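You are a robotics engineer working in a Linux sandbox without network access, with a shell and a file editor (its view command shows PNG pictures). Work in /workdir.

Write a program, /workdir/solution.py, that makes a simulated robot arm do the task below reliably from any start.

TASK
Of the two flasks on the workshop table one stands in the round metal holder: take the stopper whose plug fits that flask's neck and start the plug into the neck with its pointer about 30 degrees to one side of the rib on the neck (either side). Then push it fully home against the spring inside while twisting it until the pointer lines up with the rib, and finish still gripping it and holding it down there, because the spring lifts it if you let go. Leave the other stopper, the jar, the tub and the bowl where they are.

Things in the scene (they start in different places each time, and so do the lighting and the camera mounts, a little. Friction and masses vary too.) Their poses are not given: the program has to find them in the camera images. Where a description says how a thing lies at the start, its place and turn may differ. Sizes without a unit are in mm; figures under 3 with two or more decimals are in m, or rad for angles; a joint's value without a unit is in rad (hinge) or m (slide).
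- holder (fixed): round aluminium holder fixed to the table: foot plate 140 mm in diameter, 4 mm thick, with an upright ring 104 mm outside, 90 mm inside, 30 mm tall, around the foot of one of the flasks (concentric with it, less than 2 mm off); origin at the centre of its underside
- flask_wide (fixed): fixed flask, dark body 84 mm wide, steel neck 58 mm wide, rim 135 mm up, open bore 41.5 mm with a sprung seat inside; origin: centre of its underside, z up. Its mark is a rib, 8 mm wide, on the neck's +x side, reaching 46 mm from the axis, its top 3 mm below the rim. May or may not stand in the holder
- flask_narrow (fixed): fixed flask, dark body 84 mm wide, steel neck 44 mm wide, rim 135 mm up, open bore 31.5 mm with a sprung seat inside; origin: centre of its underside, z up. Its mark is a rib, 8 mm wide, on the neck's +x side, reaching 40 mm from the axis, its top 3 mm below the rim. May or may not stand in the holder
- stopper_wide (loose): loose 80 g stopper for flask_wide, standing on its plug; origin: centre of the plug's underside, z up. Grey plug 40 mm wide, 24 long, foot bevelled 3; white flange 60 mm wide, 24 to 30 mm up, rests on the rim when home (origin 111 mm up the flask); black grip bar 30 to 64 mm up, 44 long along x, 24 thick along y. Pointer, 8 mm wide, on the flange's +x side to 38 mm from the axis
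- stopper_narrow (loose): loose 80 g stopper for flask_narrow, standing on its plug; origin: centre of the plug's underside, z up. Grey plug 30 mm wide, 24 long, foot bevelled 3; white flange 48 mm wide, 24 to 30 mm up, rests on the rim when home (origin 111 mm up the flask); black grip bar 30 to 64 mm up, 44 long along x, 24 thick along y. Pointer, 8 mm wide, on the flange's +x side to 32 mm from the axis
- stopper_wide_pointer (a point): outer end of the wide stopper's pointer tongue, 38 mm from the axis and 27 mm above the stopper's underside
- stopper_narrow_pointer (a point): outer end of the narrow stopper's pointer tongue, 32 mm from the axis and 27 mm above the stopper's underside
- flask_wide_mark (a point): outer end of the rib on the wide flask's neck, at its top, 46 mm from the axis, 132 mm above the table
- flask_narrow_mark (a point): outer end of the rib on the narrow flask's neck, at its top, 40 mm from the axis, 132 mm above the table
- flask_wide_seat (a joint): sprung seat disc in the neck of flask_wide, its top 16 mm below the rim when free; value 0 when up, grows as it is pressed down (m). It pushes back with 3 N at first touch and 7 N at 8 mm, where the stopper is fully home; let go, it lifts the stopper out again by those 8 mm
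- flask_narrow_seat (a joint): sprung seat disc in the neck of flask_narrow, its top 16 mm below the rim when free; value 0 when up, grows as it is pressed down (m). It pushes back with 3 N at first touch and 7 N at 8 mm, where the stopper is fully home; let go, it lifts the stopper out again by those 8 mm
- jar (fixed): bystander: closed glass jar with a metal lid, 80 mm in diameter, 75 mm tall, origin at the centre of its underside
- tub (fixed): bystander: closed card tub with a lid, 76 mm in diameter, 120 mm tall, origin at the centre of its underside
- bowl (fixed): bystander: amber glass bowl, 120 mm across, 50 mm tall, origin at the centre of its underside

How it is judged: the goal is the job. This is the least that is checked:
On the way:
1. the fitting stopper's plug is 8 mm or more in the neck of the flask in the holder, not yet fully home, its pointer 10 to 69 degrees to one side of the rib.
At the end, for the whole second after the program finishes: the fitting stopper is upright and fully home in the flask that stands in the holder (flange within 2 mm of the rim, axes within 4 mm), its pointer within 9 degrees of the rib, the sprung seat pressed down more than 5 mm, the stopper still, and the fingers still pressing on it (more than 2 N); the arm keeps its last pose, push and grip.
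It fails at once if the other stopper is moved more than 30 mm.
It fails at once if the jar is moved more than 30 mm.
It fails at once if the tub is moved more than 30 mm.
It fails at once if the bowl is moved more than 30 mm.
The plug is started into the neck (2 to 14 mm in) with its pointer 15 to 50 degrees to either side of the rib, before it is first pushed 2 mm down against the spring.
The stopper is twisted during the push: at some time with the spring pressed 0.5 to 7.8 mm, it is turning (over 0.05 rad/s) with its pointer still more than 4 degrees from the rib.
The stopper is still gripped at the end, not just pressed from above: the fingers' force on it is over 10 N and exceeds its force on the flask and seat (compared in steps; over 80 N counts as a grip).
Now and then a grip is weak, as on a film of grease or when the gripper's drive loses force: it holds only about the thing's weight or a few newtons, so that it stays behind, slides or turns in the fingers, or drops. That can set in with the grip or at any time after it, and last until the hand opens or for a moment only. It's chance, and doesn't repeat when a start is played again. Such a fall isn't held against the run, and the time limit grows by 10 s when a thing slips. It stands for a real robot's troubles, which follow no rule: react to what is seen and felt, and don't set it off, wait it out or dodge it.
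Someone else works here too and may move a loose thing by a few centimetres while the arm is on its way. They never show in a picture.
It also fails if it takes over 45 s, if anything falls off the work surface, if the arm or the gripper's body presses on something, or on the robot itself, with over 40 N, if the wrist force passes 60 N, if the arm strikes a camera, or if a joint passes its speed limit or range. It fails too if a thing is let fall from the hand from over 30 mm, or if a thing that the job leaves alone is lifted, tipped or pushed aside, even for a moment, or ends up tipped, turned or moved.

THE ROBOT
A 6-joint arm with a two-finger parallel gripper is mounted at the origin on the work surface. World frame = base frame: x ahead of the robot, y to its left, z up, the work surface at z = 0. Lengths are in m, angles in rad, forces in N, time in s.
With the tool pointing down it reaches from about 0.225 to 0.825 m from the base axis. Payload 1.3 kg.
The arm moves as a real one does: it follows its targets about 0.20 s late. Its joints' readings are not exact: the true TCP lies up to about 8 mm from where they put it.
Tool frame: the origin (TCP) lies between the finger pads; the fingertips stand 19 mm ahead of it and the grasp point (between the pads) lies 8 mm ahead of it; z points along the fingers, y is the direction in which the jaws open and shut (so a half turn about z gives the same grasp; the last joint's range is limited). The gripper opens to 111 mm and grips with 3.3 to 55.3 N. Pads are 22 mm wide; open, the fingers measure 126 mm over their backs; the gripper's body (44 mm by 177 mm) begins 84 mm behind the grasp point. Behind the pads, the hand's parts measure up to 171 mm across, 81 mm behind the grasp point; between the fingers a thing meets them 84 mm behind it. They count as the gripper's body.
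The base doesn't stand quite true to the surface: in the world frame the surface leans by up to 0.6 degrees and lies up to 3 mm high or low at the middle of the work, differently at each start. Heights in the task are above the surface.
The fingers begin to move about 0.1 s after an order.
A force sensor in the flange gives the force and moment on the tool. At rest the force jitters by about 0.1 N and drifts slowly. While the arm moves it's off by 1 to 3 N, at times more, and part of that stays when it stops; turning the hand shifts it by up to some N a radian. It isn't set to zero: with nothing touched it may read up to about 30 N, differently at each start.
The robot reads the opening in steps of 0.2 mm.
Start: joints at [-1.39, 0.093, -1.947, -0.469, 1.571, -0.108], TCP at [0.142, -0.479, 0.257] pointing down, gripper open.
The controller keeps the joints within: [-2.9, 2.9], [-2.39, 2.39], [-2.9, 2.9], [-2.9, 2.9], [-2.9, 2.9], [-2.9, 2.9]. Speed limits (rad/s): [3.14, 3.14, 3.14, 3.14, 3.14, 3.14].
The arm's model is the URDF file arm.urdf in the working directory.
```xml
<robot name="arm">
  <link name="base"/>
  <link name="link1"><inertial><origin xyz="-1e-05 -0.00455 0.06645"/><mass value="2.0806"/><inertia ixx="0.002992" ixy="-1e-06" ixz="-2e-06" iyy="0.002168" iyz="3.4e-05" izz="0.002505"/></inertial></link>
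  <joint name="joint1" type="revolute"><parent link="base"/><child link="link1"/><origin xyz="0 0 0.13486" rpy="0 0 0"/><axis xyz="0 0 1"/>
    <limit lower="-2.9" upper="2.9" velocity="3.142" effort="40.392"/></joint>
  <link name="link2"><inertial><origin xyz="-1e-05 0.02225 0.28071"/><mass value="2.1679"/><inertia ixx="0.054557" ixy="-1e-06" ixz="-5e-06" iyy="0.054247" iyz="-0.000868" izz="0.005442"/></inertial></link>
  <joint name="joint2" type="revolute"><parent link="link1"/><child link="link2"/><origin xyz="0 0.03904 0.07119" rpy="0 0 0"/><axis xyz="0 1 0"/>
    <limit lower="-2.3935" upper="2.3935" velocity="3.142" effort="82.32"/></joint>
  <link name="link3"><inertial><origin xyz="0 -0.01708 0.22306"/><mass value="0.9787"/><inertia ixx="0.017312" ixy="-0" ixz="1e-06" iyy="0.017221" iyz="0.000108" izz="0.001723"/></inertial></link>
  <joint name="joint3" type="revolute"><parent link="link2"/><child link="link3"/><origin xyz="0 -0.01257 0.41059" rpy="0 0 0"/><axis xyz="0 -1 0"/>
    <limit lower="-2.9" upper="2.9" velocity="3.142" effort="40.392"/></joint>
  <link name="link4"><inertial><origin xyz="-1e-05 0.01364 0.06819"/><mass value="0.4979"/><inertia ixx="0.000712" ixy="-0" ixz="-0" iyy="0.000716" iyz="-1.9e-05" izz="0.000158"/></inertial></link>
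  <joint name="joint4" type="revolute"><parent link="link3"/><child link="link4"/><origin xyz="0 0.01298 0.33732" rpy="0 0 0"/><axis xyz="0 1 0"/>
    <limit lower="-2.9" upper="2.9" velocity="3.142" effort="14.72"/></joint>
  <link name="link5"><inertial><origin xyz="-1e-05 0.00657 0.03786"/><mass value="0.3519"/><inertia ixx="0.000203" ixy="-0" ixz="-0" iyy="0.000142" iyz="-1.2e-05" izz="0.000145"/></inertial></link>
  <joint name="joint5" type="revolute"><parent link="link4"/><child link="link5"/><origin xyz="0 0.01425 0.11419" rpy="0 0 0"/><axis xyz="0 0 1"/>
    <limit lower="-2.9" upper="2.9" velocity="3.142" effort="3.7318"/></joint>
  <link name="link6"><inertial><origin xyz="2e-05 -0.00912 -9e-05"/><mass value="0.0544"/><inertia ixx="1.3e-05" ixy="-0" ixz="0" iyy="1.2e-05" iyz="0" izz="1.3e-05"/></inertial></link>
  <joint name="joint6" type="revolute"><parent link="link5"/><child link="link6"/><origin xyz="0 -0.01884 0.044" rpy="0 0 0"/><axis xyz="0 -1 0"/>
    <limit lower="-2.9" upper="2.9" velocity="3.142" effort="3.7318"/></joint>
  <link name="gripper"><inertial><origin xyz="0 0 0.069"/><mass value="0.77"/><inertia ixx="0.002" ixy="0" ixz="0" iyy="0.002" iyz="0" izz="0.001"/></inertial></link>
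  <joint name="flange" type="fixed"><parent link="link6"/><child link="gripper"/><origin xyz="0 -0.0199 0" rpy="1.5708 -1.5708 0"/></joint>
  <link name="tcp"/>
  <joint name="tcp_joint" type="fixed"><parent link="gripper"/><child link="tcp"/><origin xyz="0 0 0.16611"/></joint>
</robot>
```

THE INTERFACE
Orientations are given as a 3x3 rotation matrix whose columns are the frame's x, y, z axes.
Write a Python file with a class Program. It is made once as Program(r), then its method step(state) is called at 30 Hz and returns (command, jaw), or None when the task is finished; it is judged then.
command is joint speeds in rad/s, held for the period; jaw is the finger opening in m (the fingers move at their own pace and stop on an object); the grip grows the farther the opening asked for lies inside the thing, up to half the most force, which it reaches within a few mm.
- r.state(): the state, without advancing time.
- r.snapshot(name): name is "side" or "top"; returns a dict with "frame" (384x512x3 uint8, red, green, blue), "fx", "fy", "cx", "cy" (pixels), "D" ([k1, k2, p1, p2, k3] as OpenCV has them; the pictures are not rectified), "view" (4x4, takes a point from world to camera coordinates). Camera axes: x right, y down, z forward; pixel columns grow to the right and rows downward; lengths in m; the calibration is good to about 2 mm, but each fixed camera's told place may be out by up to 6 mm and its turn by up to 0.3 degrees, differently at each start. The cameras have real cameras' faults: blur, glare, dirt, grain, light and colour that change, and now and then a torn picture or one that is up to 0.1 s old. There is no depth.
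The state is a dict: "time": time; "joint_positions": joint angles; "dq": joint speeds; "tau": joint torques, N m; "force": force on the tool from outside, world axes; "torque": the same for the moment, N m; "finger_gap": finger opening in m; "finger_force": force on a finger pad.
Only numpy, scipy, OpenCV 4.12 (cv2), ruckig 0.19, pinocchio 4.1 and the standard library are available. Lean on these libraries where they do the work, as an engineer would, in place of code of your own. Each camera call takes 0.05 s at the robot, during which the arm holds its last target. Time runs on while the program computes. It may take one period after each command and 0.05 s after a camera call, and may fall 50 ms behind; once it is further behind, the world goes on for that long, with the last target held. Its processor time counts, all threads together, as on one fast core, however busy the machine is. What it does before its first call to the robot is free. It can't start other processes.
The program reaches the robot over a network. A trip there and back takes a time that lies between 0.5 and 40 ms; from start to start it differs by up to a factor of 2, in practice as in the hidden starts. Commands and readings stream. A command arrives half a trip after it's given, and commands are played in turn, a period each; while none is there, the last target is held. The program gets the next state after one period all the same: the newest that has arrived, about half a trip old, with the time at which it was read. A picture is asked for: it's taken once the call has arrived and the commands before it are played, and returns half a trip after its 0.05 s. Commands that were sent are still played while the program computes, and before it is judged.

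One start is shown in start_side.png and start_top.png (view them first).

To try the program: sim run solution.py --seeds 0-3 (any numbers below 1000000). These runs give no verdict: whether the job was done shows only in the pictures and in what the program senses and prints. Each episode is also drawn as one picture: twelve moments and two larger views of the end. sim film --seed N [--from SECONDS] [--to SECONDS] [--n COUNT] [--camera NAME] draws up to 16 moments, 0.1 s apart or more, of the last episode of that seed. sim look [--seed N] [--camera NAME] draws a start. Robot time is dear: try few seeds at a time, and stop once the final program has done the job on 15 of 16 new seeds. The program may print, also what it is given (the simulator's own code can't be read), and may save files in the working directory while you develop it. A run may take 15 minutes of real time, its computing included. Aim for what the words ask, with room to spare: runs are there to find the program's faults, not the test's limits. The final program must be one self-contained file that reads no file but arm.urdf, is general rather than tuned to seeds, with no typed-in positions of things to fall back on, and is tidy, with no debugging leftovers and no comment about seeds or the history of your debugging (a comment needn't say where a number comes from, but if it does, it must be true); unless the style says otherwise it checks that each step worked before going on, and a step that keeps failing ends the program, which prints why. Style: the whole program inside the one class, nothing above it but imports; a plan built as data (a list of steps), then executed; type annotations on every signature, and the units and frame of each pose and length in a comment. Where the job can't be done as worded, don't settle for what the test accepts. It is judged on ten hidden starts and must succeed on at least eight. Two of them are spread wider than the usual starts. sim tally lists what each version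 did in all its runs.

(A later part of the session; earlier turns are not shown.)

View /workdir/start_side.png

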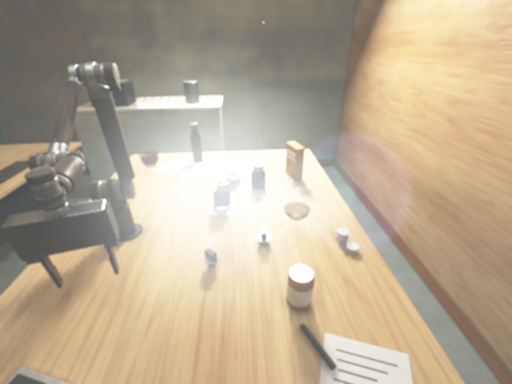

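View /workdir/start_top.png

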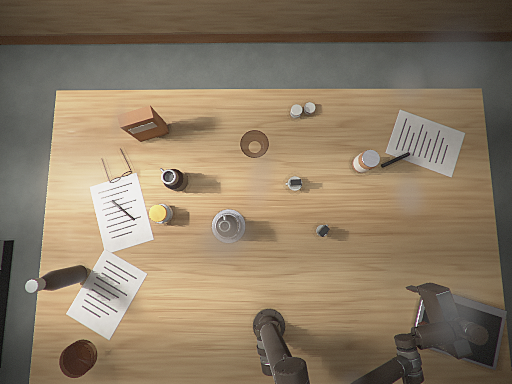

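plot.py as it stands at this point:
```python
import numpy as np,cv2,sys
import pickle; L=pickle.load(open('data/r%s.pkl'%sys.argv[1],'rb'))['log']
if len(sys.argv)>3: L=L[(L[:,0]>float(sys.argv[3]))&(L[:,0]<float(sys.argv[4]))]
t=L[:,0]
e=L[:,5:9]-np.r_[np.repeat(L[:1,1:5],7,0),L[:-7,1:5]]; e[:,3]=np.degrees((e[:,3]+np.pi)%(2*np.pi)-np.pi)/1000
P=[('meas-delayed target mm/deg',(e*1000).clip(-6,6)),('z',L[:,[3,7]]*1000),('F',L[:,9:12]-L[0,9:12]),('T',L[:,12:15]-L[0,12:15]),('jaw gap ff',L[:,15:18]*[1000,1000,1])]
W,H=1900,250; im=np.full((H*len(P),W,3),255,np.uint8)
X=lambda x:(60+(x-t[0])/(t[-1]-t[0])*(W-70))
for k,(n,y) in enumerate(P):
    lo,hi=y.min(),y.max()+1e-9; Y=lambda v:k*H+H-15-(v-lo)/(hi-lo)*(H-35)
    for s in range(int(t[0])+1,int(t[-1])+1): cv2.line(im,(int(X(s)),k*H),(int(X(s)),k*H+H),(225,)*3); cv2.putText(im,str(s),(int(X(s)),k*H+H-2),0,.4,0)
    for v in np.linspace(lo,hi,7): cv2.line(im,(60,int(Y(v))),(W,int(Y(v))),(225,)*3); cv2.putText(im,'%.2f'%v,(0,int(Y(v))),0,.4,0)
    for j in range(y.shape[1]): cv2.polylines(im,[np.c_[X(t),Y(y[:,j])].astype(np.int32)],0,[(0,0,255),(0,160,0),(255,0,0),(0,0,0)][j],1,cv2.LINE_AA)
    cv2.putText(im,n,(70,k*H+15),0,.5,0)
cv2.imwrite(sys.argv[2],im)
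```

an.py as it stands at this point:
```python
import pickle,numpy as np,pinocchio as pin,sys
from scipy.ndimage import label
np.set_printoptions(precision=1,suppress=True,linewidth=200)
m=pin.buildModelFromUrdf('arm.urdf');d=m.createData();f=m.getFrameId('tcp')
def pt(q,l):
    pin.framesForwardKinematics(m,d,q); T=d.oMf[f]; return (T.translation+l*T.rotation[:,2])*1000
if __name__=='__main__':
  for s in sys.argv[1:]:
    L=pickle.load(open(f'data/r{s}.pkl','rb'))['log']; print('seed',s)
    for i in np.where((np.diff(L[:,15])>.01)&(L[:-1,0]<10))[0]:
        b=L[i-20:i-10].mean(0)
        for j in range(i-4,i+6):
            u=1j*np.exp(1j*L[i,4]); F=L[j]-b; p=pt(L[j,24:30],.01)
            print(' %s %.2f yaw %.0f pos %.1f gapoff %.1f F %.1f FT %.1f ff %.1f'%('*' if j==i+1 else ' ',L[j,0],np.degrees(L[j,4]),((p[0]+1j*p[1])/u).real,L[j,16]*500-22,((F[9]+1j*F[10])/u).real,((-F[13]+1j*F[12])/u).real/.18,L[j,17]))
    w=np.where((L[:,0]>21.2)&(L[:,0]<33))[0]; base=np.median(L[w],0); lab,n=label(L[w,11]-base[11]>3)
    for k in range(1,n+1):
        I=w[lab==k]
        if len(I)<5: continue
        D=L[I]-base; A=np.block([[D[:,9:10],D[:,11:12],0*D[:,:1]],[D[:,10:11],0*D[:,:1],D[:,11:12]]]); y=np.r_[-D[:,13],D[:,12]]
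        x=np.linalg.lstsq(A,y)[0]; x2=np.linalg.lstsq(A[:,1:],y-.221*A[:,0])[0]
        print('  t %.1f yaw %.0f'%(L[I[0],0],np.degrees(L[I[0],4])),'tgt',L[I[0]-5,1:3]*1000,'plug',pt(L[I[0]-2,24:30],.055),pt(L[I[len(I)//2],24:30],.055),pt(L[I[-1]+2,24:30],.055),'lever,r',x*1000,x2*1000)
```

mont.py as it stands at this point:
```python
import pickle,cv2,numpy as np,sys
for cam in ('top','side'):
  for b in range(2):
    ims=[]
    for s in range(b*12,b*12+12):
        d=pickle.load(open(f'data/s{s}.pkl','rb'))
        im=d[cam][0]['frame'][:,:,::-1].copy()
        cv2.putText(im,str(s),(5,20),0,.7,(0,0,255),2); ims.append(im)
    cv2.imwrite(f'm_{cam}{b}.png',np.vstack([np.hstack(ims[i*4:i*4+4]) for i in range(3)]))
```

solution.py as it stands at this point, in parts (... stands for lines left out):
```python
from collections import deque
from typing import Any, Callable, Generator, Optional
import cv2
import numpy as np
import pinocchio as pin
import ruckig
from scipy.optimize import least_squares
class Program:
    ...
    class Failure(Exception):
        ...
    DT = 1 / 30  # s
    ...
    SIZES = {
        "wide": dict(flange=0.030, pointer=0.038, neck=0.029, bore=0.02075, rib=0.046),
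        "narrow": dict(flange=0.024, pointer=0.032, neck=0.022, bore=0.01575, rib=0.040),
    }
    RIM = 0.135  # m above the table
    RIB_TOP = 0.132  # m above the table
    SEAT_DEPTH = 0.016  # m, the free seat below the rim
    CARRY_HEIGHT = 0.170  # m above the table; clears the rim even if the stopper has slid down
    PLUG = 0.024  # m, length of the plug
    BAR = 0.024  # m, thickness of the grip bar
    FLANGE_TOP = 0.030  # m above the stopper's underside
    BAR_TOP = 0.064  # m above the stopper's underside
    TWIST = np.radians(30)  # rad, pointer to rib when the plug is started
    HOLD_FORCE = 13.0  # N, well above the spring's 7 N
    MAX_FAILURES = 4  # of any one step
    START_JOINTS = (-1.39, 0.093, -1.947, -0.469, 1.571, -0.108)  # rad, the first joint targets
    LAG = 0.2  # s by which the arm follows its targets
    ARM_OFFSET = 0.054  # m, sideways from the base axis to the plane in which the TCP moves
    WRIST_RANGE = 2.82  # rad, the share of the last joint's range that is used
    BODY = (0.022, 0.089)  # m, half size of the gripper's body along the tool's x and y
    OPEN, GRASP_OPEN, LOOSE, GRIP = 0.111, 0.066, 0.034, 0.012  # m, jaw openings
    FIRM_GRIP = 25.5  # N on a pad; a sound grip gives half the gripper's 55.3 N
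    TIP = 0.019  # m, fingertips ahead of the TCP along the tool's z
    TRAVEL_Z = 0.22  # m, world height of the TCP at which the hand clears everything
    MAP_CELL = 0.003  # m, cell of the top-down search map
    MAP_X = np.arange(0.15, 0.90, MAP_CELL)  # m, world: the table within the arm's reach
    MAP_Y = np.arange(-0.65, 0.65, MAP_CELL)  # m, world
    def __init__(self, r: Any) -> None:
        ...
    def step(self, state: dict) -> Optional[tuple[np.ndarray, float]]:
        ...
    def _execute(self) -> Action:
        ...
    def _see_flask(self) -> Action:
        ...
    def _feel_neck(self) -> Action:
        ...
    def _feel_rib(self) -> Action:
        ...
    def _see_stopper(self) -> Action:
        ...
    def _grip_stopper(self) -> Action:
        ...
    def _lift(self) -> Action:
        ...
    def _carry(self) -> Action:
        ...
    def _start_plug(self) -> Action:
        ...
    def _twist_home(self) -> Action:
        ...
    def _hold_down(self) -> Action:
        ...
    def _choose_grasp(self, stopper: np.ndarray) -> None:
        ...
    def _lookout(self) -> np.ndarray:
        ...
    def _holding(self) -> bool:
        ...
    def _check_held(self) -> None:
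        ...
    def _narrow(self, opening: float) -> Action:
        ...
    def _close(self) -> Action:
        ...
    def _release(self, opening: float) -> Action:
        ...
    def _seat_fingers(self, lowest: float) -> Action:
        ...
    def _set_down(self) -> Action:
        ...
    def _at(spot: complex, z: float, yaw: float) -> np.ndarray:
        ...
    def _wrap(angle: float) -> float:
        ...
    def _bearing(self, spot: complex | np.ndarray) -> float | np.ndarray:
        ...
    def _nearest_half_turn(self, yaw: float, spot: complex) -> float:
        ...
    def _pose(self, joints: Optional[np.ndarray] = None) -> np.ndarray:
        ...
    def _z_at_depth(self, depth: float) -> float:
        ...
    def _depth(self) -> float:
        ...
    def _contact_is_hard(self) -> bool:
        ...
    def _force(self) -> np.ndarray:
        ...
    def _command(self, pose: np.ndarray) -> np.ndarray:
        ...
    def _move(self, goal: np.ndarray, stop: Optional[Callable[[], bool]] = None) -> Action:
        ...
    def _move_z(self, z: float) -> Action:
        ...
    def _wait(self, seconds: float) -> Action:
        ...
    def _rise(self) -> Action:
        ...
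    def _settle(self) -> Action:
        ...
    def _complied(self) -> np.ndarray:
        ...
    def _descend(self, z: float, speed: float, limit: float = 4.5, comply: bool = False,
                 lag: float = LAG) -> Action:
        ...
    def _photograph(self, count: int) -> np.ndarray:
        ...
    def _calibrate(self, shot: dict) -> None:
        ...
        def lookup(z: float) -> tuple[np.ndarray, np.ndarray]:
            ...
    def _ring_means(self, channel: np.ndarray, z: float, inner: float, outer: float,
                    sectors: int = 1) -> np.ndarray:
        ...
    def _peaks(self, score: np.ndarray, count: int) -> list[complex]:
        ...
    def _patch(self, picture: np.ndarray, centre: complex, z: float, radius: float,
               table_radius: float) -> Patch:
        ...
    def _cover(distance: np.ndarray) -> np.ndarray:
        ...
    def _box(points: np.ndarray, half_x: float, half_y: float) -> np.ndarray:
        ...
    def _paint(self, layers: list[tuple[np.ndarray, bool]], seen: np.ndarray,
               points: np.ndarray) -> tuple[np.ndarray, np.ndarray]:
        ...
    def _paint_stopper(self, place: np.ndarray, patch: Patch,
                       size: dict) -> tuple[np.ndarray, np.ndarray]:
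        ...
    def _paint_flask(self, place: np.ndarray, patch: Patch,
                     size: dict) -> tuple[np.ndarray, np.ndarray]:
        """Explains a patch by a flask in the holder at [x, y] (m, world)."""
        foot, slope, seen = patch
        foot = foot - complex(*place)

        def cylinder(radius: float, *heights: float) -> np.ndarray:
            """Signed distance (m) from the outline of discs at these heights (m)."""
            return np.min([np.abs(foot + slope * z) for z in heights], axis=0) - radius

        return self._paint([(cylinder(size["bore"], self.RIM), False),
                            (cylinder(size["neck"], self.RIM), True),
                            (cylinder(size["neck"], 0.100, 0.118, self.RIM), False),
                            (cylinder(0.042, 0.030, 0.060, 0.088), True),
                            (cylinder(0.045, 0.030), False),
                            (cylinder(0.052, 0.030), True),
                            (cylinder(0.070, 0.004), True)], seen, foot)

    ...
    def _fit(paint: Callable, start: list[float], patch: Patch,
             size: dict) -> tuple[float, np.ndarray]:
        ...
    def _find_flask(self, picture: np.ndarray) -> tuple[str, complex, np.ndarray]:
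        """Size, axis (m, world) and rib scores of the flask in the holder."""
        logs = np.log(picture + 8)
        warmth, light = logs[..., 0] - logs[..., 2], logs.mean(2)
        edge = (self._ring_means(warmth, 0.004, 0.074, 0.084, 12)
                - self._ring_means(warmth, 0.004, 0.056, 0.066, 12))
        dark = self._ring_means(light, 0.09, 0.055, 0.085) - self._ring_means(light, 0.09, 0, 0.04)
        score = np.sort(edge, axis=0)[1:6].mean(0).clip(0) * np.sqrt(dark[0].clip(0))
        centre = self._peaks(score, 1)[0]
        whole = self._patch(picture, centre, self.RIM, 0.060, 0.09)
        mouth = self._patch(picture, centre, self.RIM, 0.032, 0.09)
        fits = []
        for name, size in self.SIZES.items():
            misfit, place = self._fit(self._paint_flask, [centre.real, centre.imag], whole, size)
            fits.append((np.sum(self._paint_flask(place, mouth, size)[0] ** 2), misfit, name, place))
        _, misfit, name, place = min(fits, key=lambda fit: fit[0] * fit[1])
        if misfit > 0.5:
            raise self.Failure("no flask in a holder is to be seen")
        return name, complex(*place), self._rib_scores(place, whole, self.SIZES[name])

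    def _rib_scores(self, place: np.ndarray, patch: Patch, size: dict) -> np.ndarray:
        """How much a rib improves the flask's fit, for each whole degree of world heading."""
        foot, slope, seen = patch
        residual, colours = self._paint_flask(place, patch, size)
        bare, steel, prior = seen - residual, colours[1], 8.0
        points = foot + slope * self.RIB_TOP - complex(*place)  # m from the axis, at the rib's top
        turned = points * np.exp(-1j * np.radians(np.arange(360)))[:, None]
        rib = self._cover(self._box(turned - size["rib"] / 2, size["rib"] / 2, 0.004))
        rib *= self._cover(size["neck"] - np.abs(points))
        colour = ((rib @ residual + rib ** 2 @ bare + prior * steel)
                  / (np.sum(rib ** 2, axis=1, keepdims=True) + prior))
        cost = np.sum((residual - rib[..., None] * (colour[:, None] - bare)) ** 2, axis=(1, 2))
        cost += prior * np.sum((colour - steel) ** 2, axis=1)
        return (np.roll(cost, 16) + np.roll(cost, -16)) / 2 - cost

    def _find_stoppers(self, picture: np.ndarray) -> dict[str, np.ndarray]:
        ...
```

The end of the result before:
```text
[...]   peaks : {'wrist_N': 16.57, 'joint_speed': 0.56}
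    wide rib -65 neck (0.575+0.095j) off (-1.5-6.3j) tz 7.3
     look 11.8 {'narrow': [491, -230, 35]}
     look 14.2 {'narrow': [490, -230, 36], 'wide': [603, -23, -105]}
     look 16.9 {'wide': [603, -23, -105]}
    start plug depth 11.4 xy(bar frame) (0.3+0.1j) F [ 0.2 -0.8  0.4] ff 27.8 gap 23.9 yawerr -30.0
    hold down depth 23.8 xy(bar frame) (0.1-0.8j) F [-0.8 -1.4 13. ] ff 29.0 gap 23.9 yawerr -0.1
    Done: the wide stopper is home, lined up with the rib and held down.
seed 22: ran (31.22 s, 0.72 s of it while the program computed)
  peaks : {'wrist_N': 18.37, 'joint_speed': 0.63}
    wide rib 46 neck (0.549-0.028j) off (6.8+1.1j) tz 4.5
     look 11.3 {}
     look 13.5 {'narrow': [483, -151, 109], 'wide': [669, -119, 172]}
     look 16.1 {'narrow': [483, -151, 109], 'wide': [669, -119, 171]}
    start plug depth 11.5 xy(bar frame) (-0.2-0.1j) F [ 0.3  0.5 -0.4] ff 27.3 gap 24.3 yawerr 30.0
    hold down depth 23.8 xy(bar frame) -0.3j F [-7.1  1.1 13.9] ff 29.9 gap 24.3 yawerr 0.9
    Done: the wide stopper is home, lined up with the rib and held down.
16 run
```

```bash
cd /workdir; cat > an2.py <<'E'
import pickle,numpy as np,re
np.set_printoptions(suppress=True,linewidth=150,precision=3)
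txt=open('all.log').read(); B={int(m[1]):m[0] for m in re.finditer(r'^seed (\d+): .*?(?=^seed )',txt,re.S|re.M)}
rows=[];y=[]
for s,b in B.items():
    if s==0 or 'Done' not in b: continue
    L=pickle.load(open(f'data/r{s}.pkl','rb'))['log']
    m=re.search(r"stopper_(\w+) was moved (\d+) mm at ([\d.]+)",b)
    if m:
        p=np.array(eval(re.search("'%s': (\[.*?\])"%m[1],b)[1])[:2])/1000; t=float(m[3]); P=np.array([np.interp(t,L[:,0],L[:,k]) for k in (5,6,7)])
        print(s,m[0],'horiz',np.linalg.norm(P[:2]-p).round(3),'z',P[2].round(3),'3d',np.linalg.norm(P-[*p,0]).round(3))
    if s==8: continue
    neck,off=[complex(x) for x in re.search(r'neck (\S+) off (\S+)',b).groups()]; e=complex(re.search(r'hold down depth \S+ xy\(bar frame\) (\S+)',b)[1]).real
    i=np.where((L[:,15]==.012)&(L[:,7]<.09))[0][0]; sp=L[i,1]+1j*L[i,2]; u=np.exp(1j*L[i,4]); rot=sp/neck/abs(sp/neck); ue=np.exp(1j*L[-1,4])
    rows.append([(off*(rot-1)/u).real,((sp/abs(sp)-neck/abs(neck))/u).real,(sp/abs(sp)/u).real,(neck/abs(neck)/ue).real,((sp-neck)/u).real]); y.append(e)
A=np.array(rows);y=np.array(y); print(np.sqrt((y**2).mean()))
for c in ([3],[0,3],[1,3],[2,3],[0,2,3],[2,3,4],[0,2,3,4]):
    x=np.linalg.lstsq(A[:,c],y)[0]; print(c,x,(y-A[:,c]@x).std())
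E
python3 -W ignore an2.py; python3 plot.py 9 a.png 28 42;  python3 plot.py 17 b.png 16 32
```

View /workdir/a.png

View /workdir/b.png

```text
3 stopper_wide was moved 25 mm at 13.3 horiz 0.244 z 0.205 3d 0.318
8 stopper_wide was moved 16 mm at 15.2 horiz 0.057 z 0.211 3d 0.218
9 stopper_wide was moved 22 mm at 24.8 horiz 0.045 z 0.213 3d 0.217
13 stopper_wide was moved 32 mm at 1.9 horiz 0.153 z 0.23 3d 0.276
16 stopper_wide was moved 20 mm at 2.1 horiz 0.208 z 0.225 3d 0.307
18 stopper_wide was moved 35 mm at 2.2 horiz 0.126 z 0.209 3d 0.244
20 stopper_wide was moved 26 mm at 1.6 horiz 0.163 z 0.237 3d 0.288
2.568026850475264
[3] [1.359] 2.323484698268299
[0, 3] [-0.558  0.906] 1.6650423803180816
[1, 3] [-5.476  0.459] 1.1310256026310743
[2, 3] [-0.777  1.249] 2.2830284522412723
[0, 2, 3] [-0.592 -1.092  0.723] 1.6360946694228509
[2, 3, 4] [ 0.41   0.155 -9.832] 1.1081596183691154
[0, 2, 3, 4] [-0.05   0.322  0.166 -9.325] 1.1039639144091131
```

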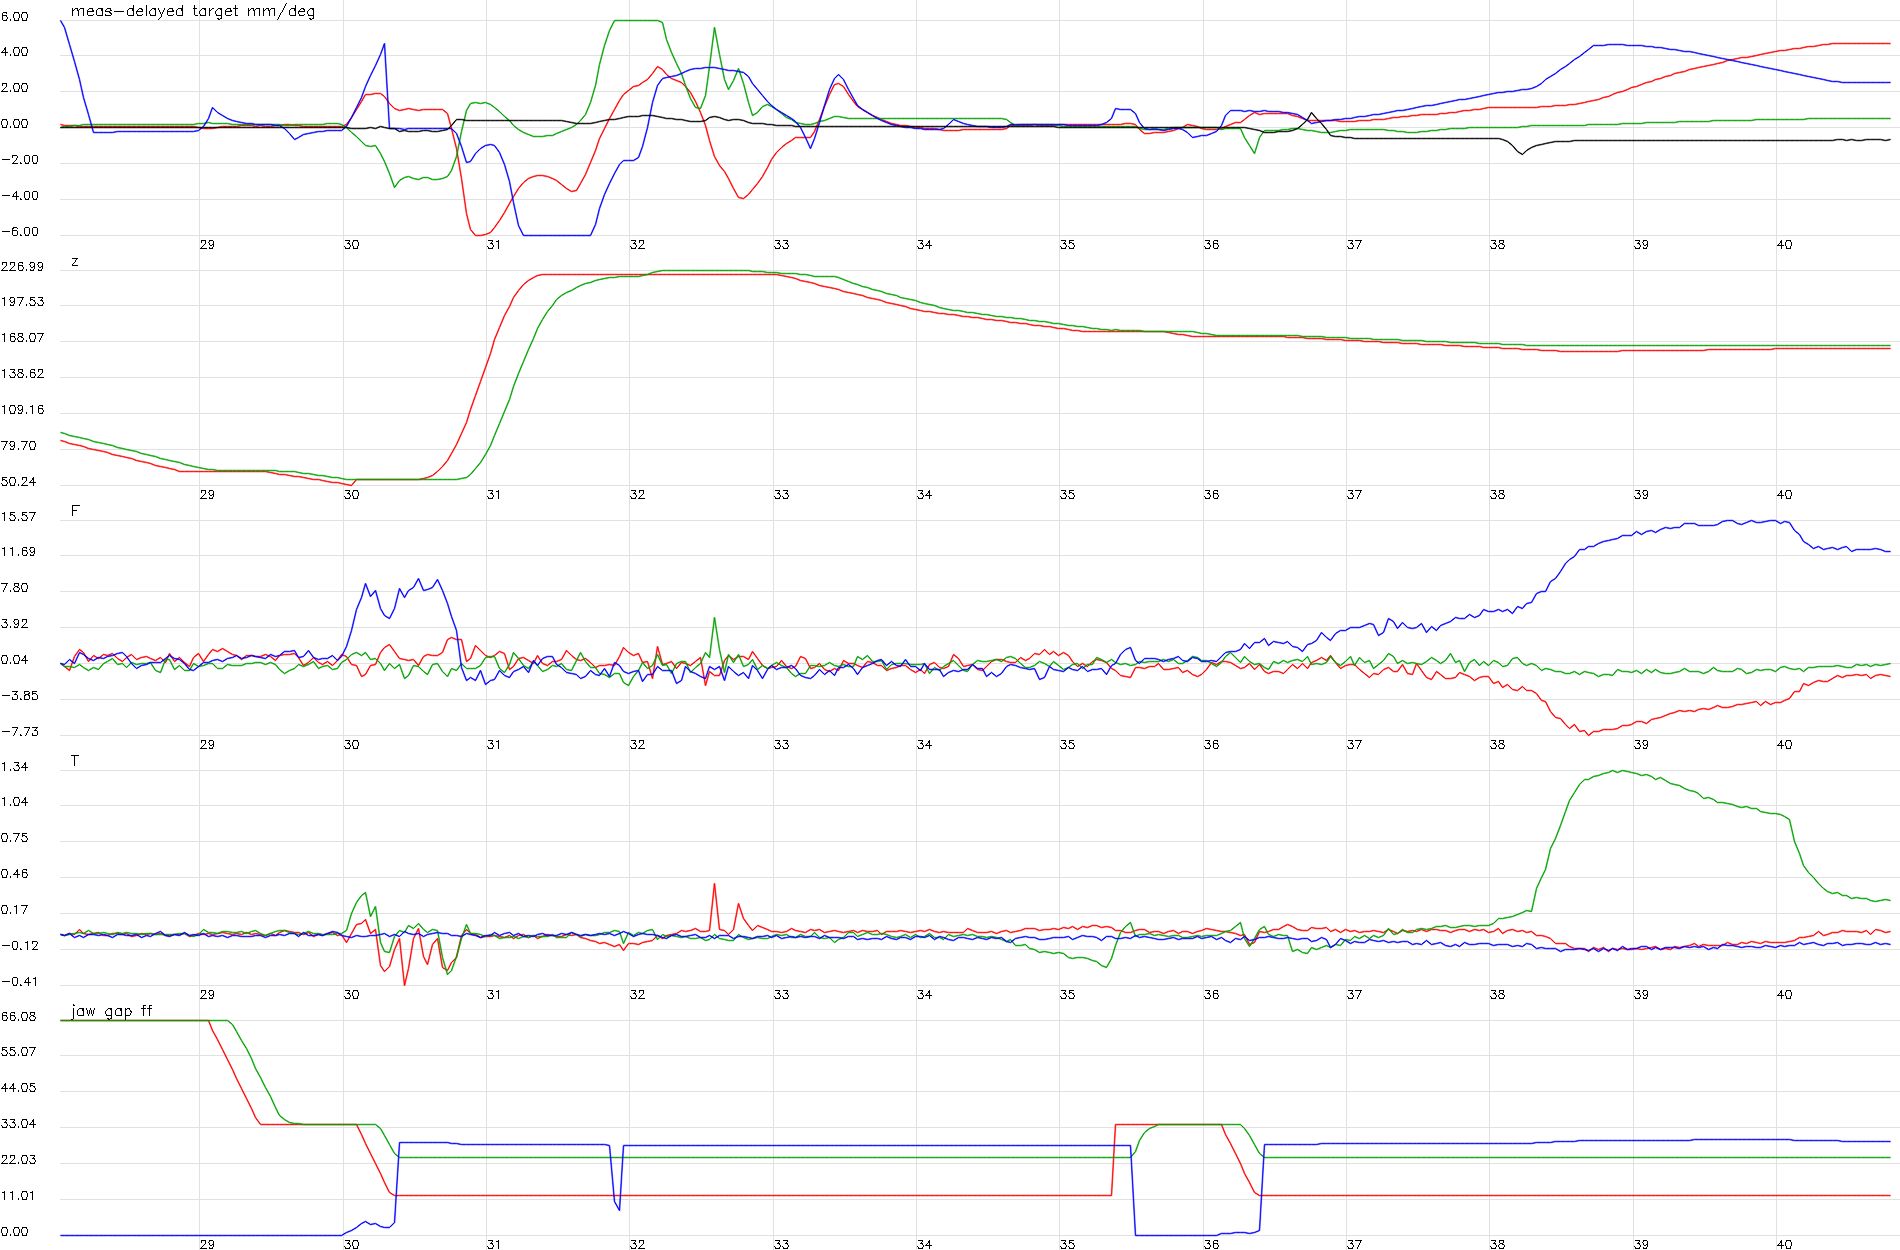

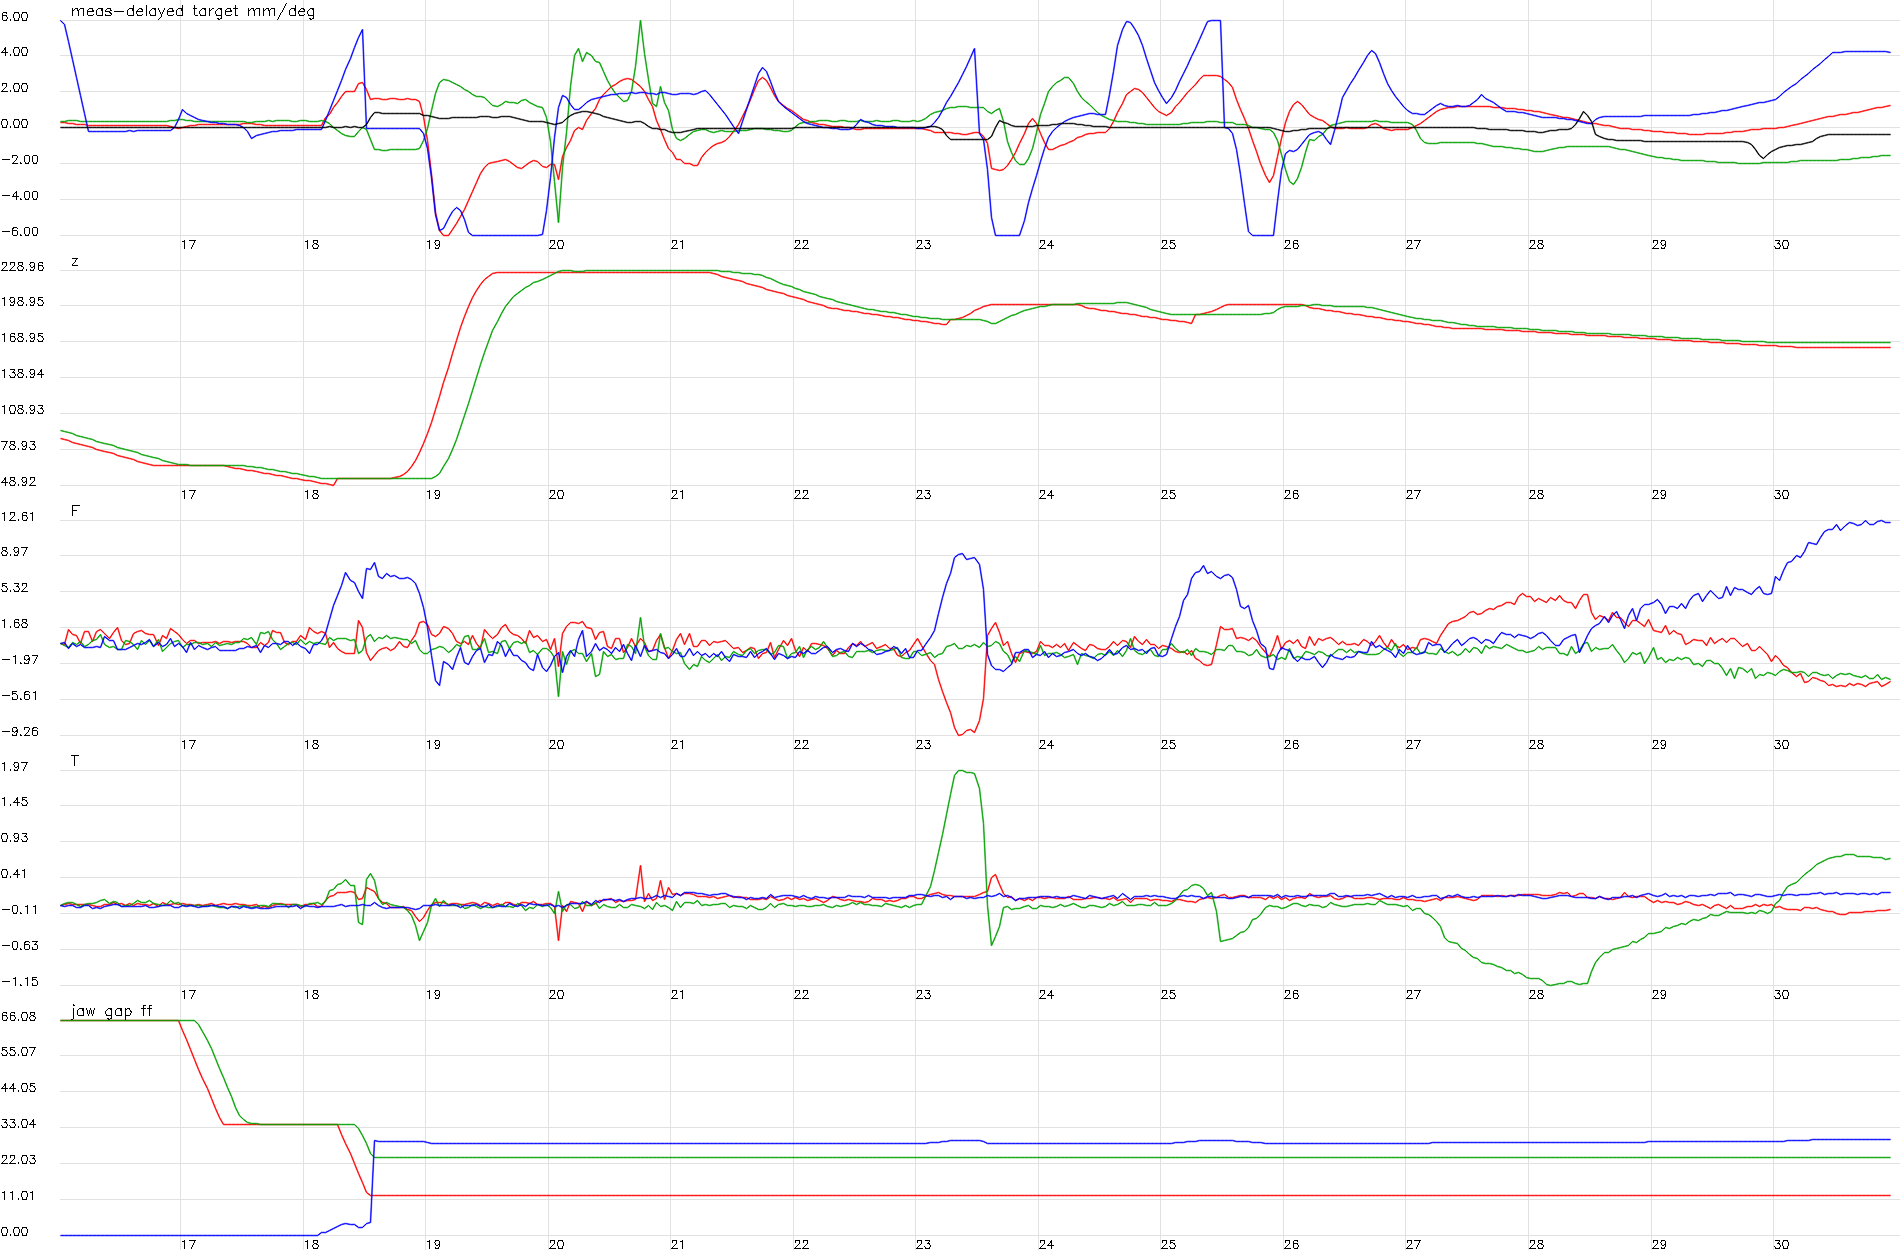

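```bash
cd /workdir; cat > tv3.py <<'E'
import pickle,numpy as np,glob,sys
truth=[-51,4,-38,4,-2,-59,-23,-24,9,58,-16,-64,6,33,44,-41,21,2,-15,-19,52,-65,46,-14]
base=open('solution.py').read().replace("return (np.roll(cost, 16) + np.roll(cost, -16)) / 2 - cost","return np.sum(residual**2)-cost").replace("        _, misfit, name, place = min(","        self.ratio=fits[0][0]*fits[0][1]/fits[1][0]/fits[1][1]\n        _, misfit, name, place = min(")
seat=lambda s:s.replace('''[(cylinder(size["bore"], self.RIM), False),''','''[(cylinder(size["bore"] - 0.004, self.RIM - 0.008), True),(cylinder(size["bore"], self.RIM), False),''').replace("colours[1], 8.0","colours[2], 8.0")
sh=lambda s:s.replace("(cylinder(0.042, 0.030, 0.060, 0.088), True),","(cylinder(0.041, 0.088), True),(cylinder(0.042, 0.030, 0.060, 0.088), False),")
np.set_printoptions(precision=2,suppress=True,linewidth=200)
for nm,src in (('base',base),('seat',seat(base)),('seat+sh',sh(seat(base))),('seat80',seat(base).replace('0.088','0.078'))):
    exec(src); G=[];R=[]
    for s in range(24):
        d=pickle.load(open(f'data/s{s}.pkl','rb')); p=Program(None); p._calibrate(d['top'][0])
        G.append(np.roll(p._find_flask(np.mean([x['frame'] for x in d['top']],0).astype(np.float32))[2],-truth[s])); R.append(p.ratio)
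    G=np.array(G); print(nm,'size',np.sort(R))
    hp=G-(np.roll(G,16,1)+np.roll(G,-16,1))/2
    for n,S in (('hp',hp),('raw',G),('hp+.5neg',hp+.5*G.clip(max=0)),('hp+neg',hp+G.clip(max=0)),('hp+.3raw',hp+.3*G)):
        t=np.roll(S,8,1)[:,:17]; r=S[:,20:-20].max(1)/t.max(1).clip(1e-3); o=np.argsort(-r)[:6]; print('  ',n,o,r[o],'dev',abs(t.argmax(1)-8).max())
E
python3 tv3.py
```

```text
base size [0.22 0.24 0.3  0.31 0.32 0.44 0.47 0.47 0.54 0.55 0.58 0.71 0.76 1.74 2.02 2.21 2.29 2.4  2.41 2.43 3.42 3.68 5.   7.44]
   hp [ 9 17  7  6  0 10] [0.77 0.73 0.62 0.57 0.4  0.37] dev 1
   raw [ 7  2 10  0  4  1] [1.24 0.74 0.69 0.62 0.4  0.29] dev 2
   hp+.5neg [ 7  0  6 10  2  9] [0.62 0.4  0.39 0.37 0.35 0.3 ] dev 1
   hp+neg [ 7  0 10  2  6  1] [0.62 0.4  0.37 0.35 0.33 0.26] dev 1
   hp+.3raw [ 7  9  0 10  2  6] [0.71 0.43 0.43 0.41 0.41 0.4 ] dev 1
seat size [0.11 0.14 0.15 0.16 0.17 0.21 0.22 0.23 0.26 0.29 0.32 0.45 0.47 0.99 1.01 1.01 1.03 1.04 1.07 1.07 1.08 1.1  1.1  1.1 ]
   hp [17 13  9  7  6  0] [1.   1.   0.8  0.63 0.61 0.4 ] dev 5
   raw [13  7  2 10  0  4] [82.39  1.29  0.78  0.7   0.65  0.37] dev 2
   hp+.5neg [13  7  0 10  6  2] [568.65   0.63   0.4    0.38   0.38   0.36] dev 4
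   hp+neg [13  7  0 10  2  6] [568.65   0.63   0.4    0.38   0.36   0.28] dev 4
   hp+.3raw [13  7  9  0 10  2] [582.64   0.72   0.44   0.43   0.42   0.42] dev 4
seat+sh size [0.15 0.15 0.15 0.16 0.2  0.23 0.24 0.24 0.27 0.32 0.35 0.48 0.49 0.93 0.99 1.   1.01 1.01 1.02 1.03 1.04 1.04 1.05 1.09]
   hp [ 1 16 13 17  9  6] [9.19 3.1  0.99 0.89 0.74 0.68] dev 8
   raw [16  1 13  7  2 10] [299.74 133.51 116.08   1.34   0.76   0.71] dev 8
   hp+.5neg [16 13  1  7  0  6] [1854.23  526.45  443.13    0.65    0.42    0.38] dev 8
   hp+neg [16 13  1  7  0 10] [1854.23  519.22  443.13    0.65    0.42    0.38] dev 8
   hp+.3raw [16 13  1  7  0 10] [1898.79  529.35  471.23    0.74    0.46    0.43] dev 8
seat80 size [0.11 0.15 0.15 0.16 0.17 0.18 0.19 0.21 0.22 0.25 0.31 0.4  0.4  1.01 1.02 1.03 1.03 1.08 1.09 1.11 1.12 1.14 1.22 1.24]
   hp [ 9 17  6  7  8 14] [0.9  0.82 0.73 0.69 0.42 0.4 ] dev 1
   raw [ 7  2 10  4  0  1] [1.54 0.79 0.69 0.39 0.38 0.1 ] dev 2
   hp+.5neg [ 7 10  2  0 14  9] [0.69 0.37 0.36 0.3  0.28 0.28] dev 1
   hp+neg [ 7 10  2  0  4 14] [0.69 0.37 0.36 0.3  0.27 0.17] dev 1
   hp+.3raw [ 7  9  2 10  6 17] [0.81 0.51 0.42 0.42 0.32 0.31] dev 1
```

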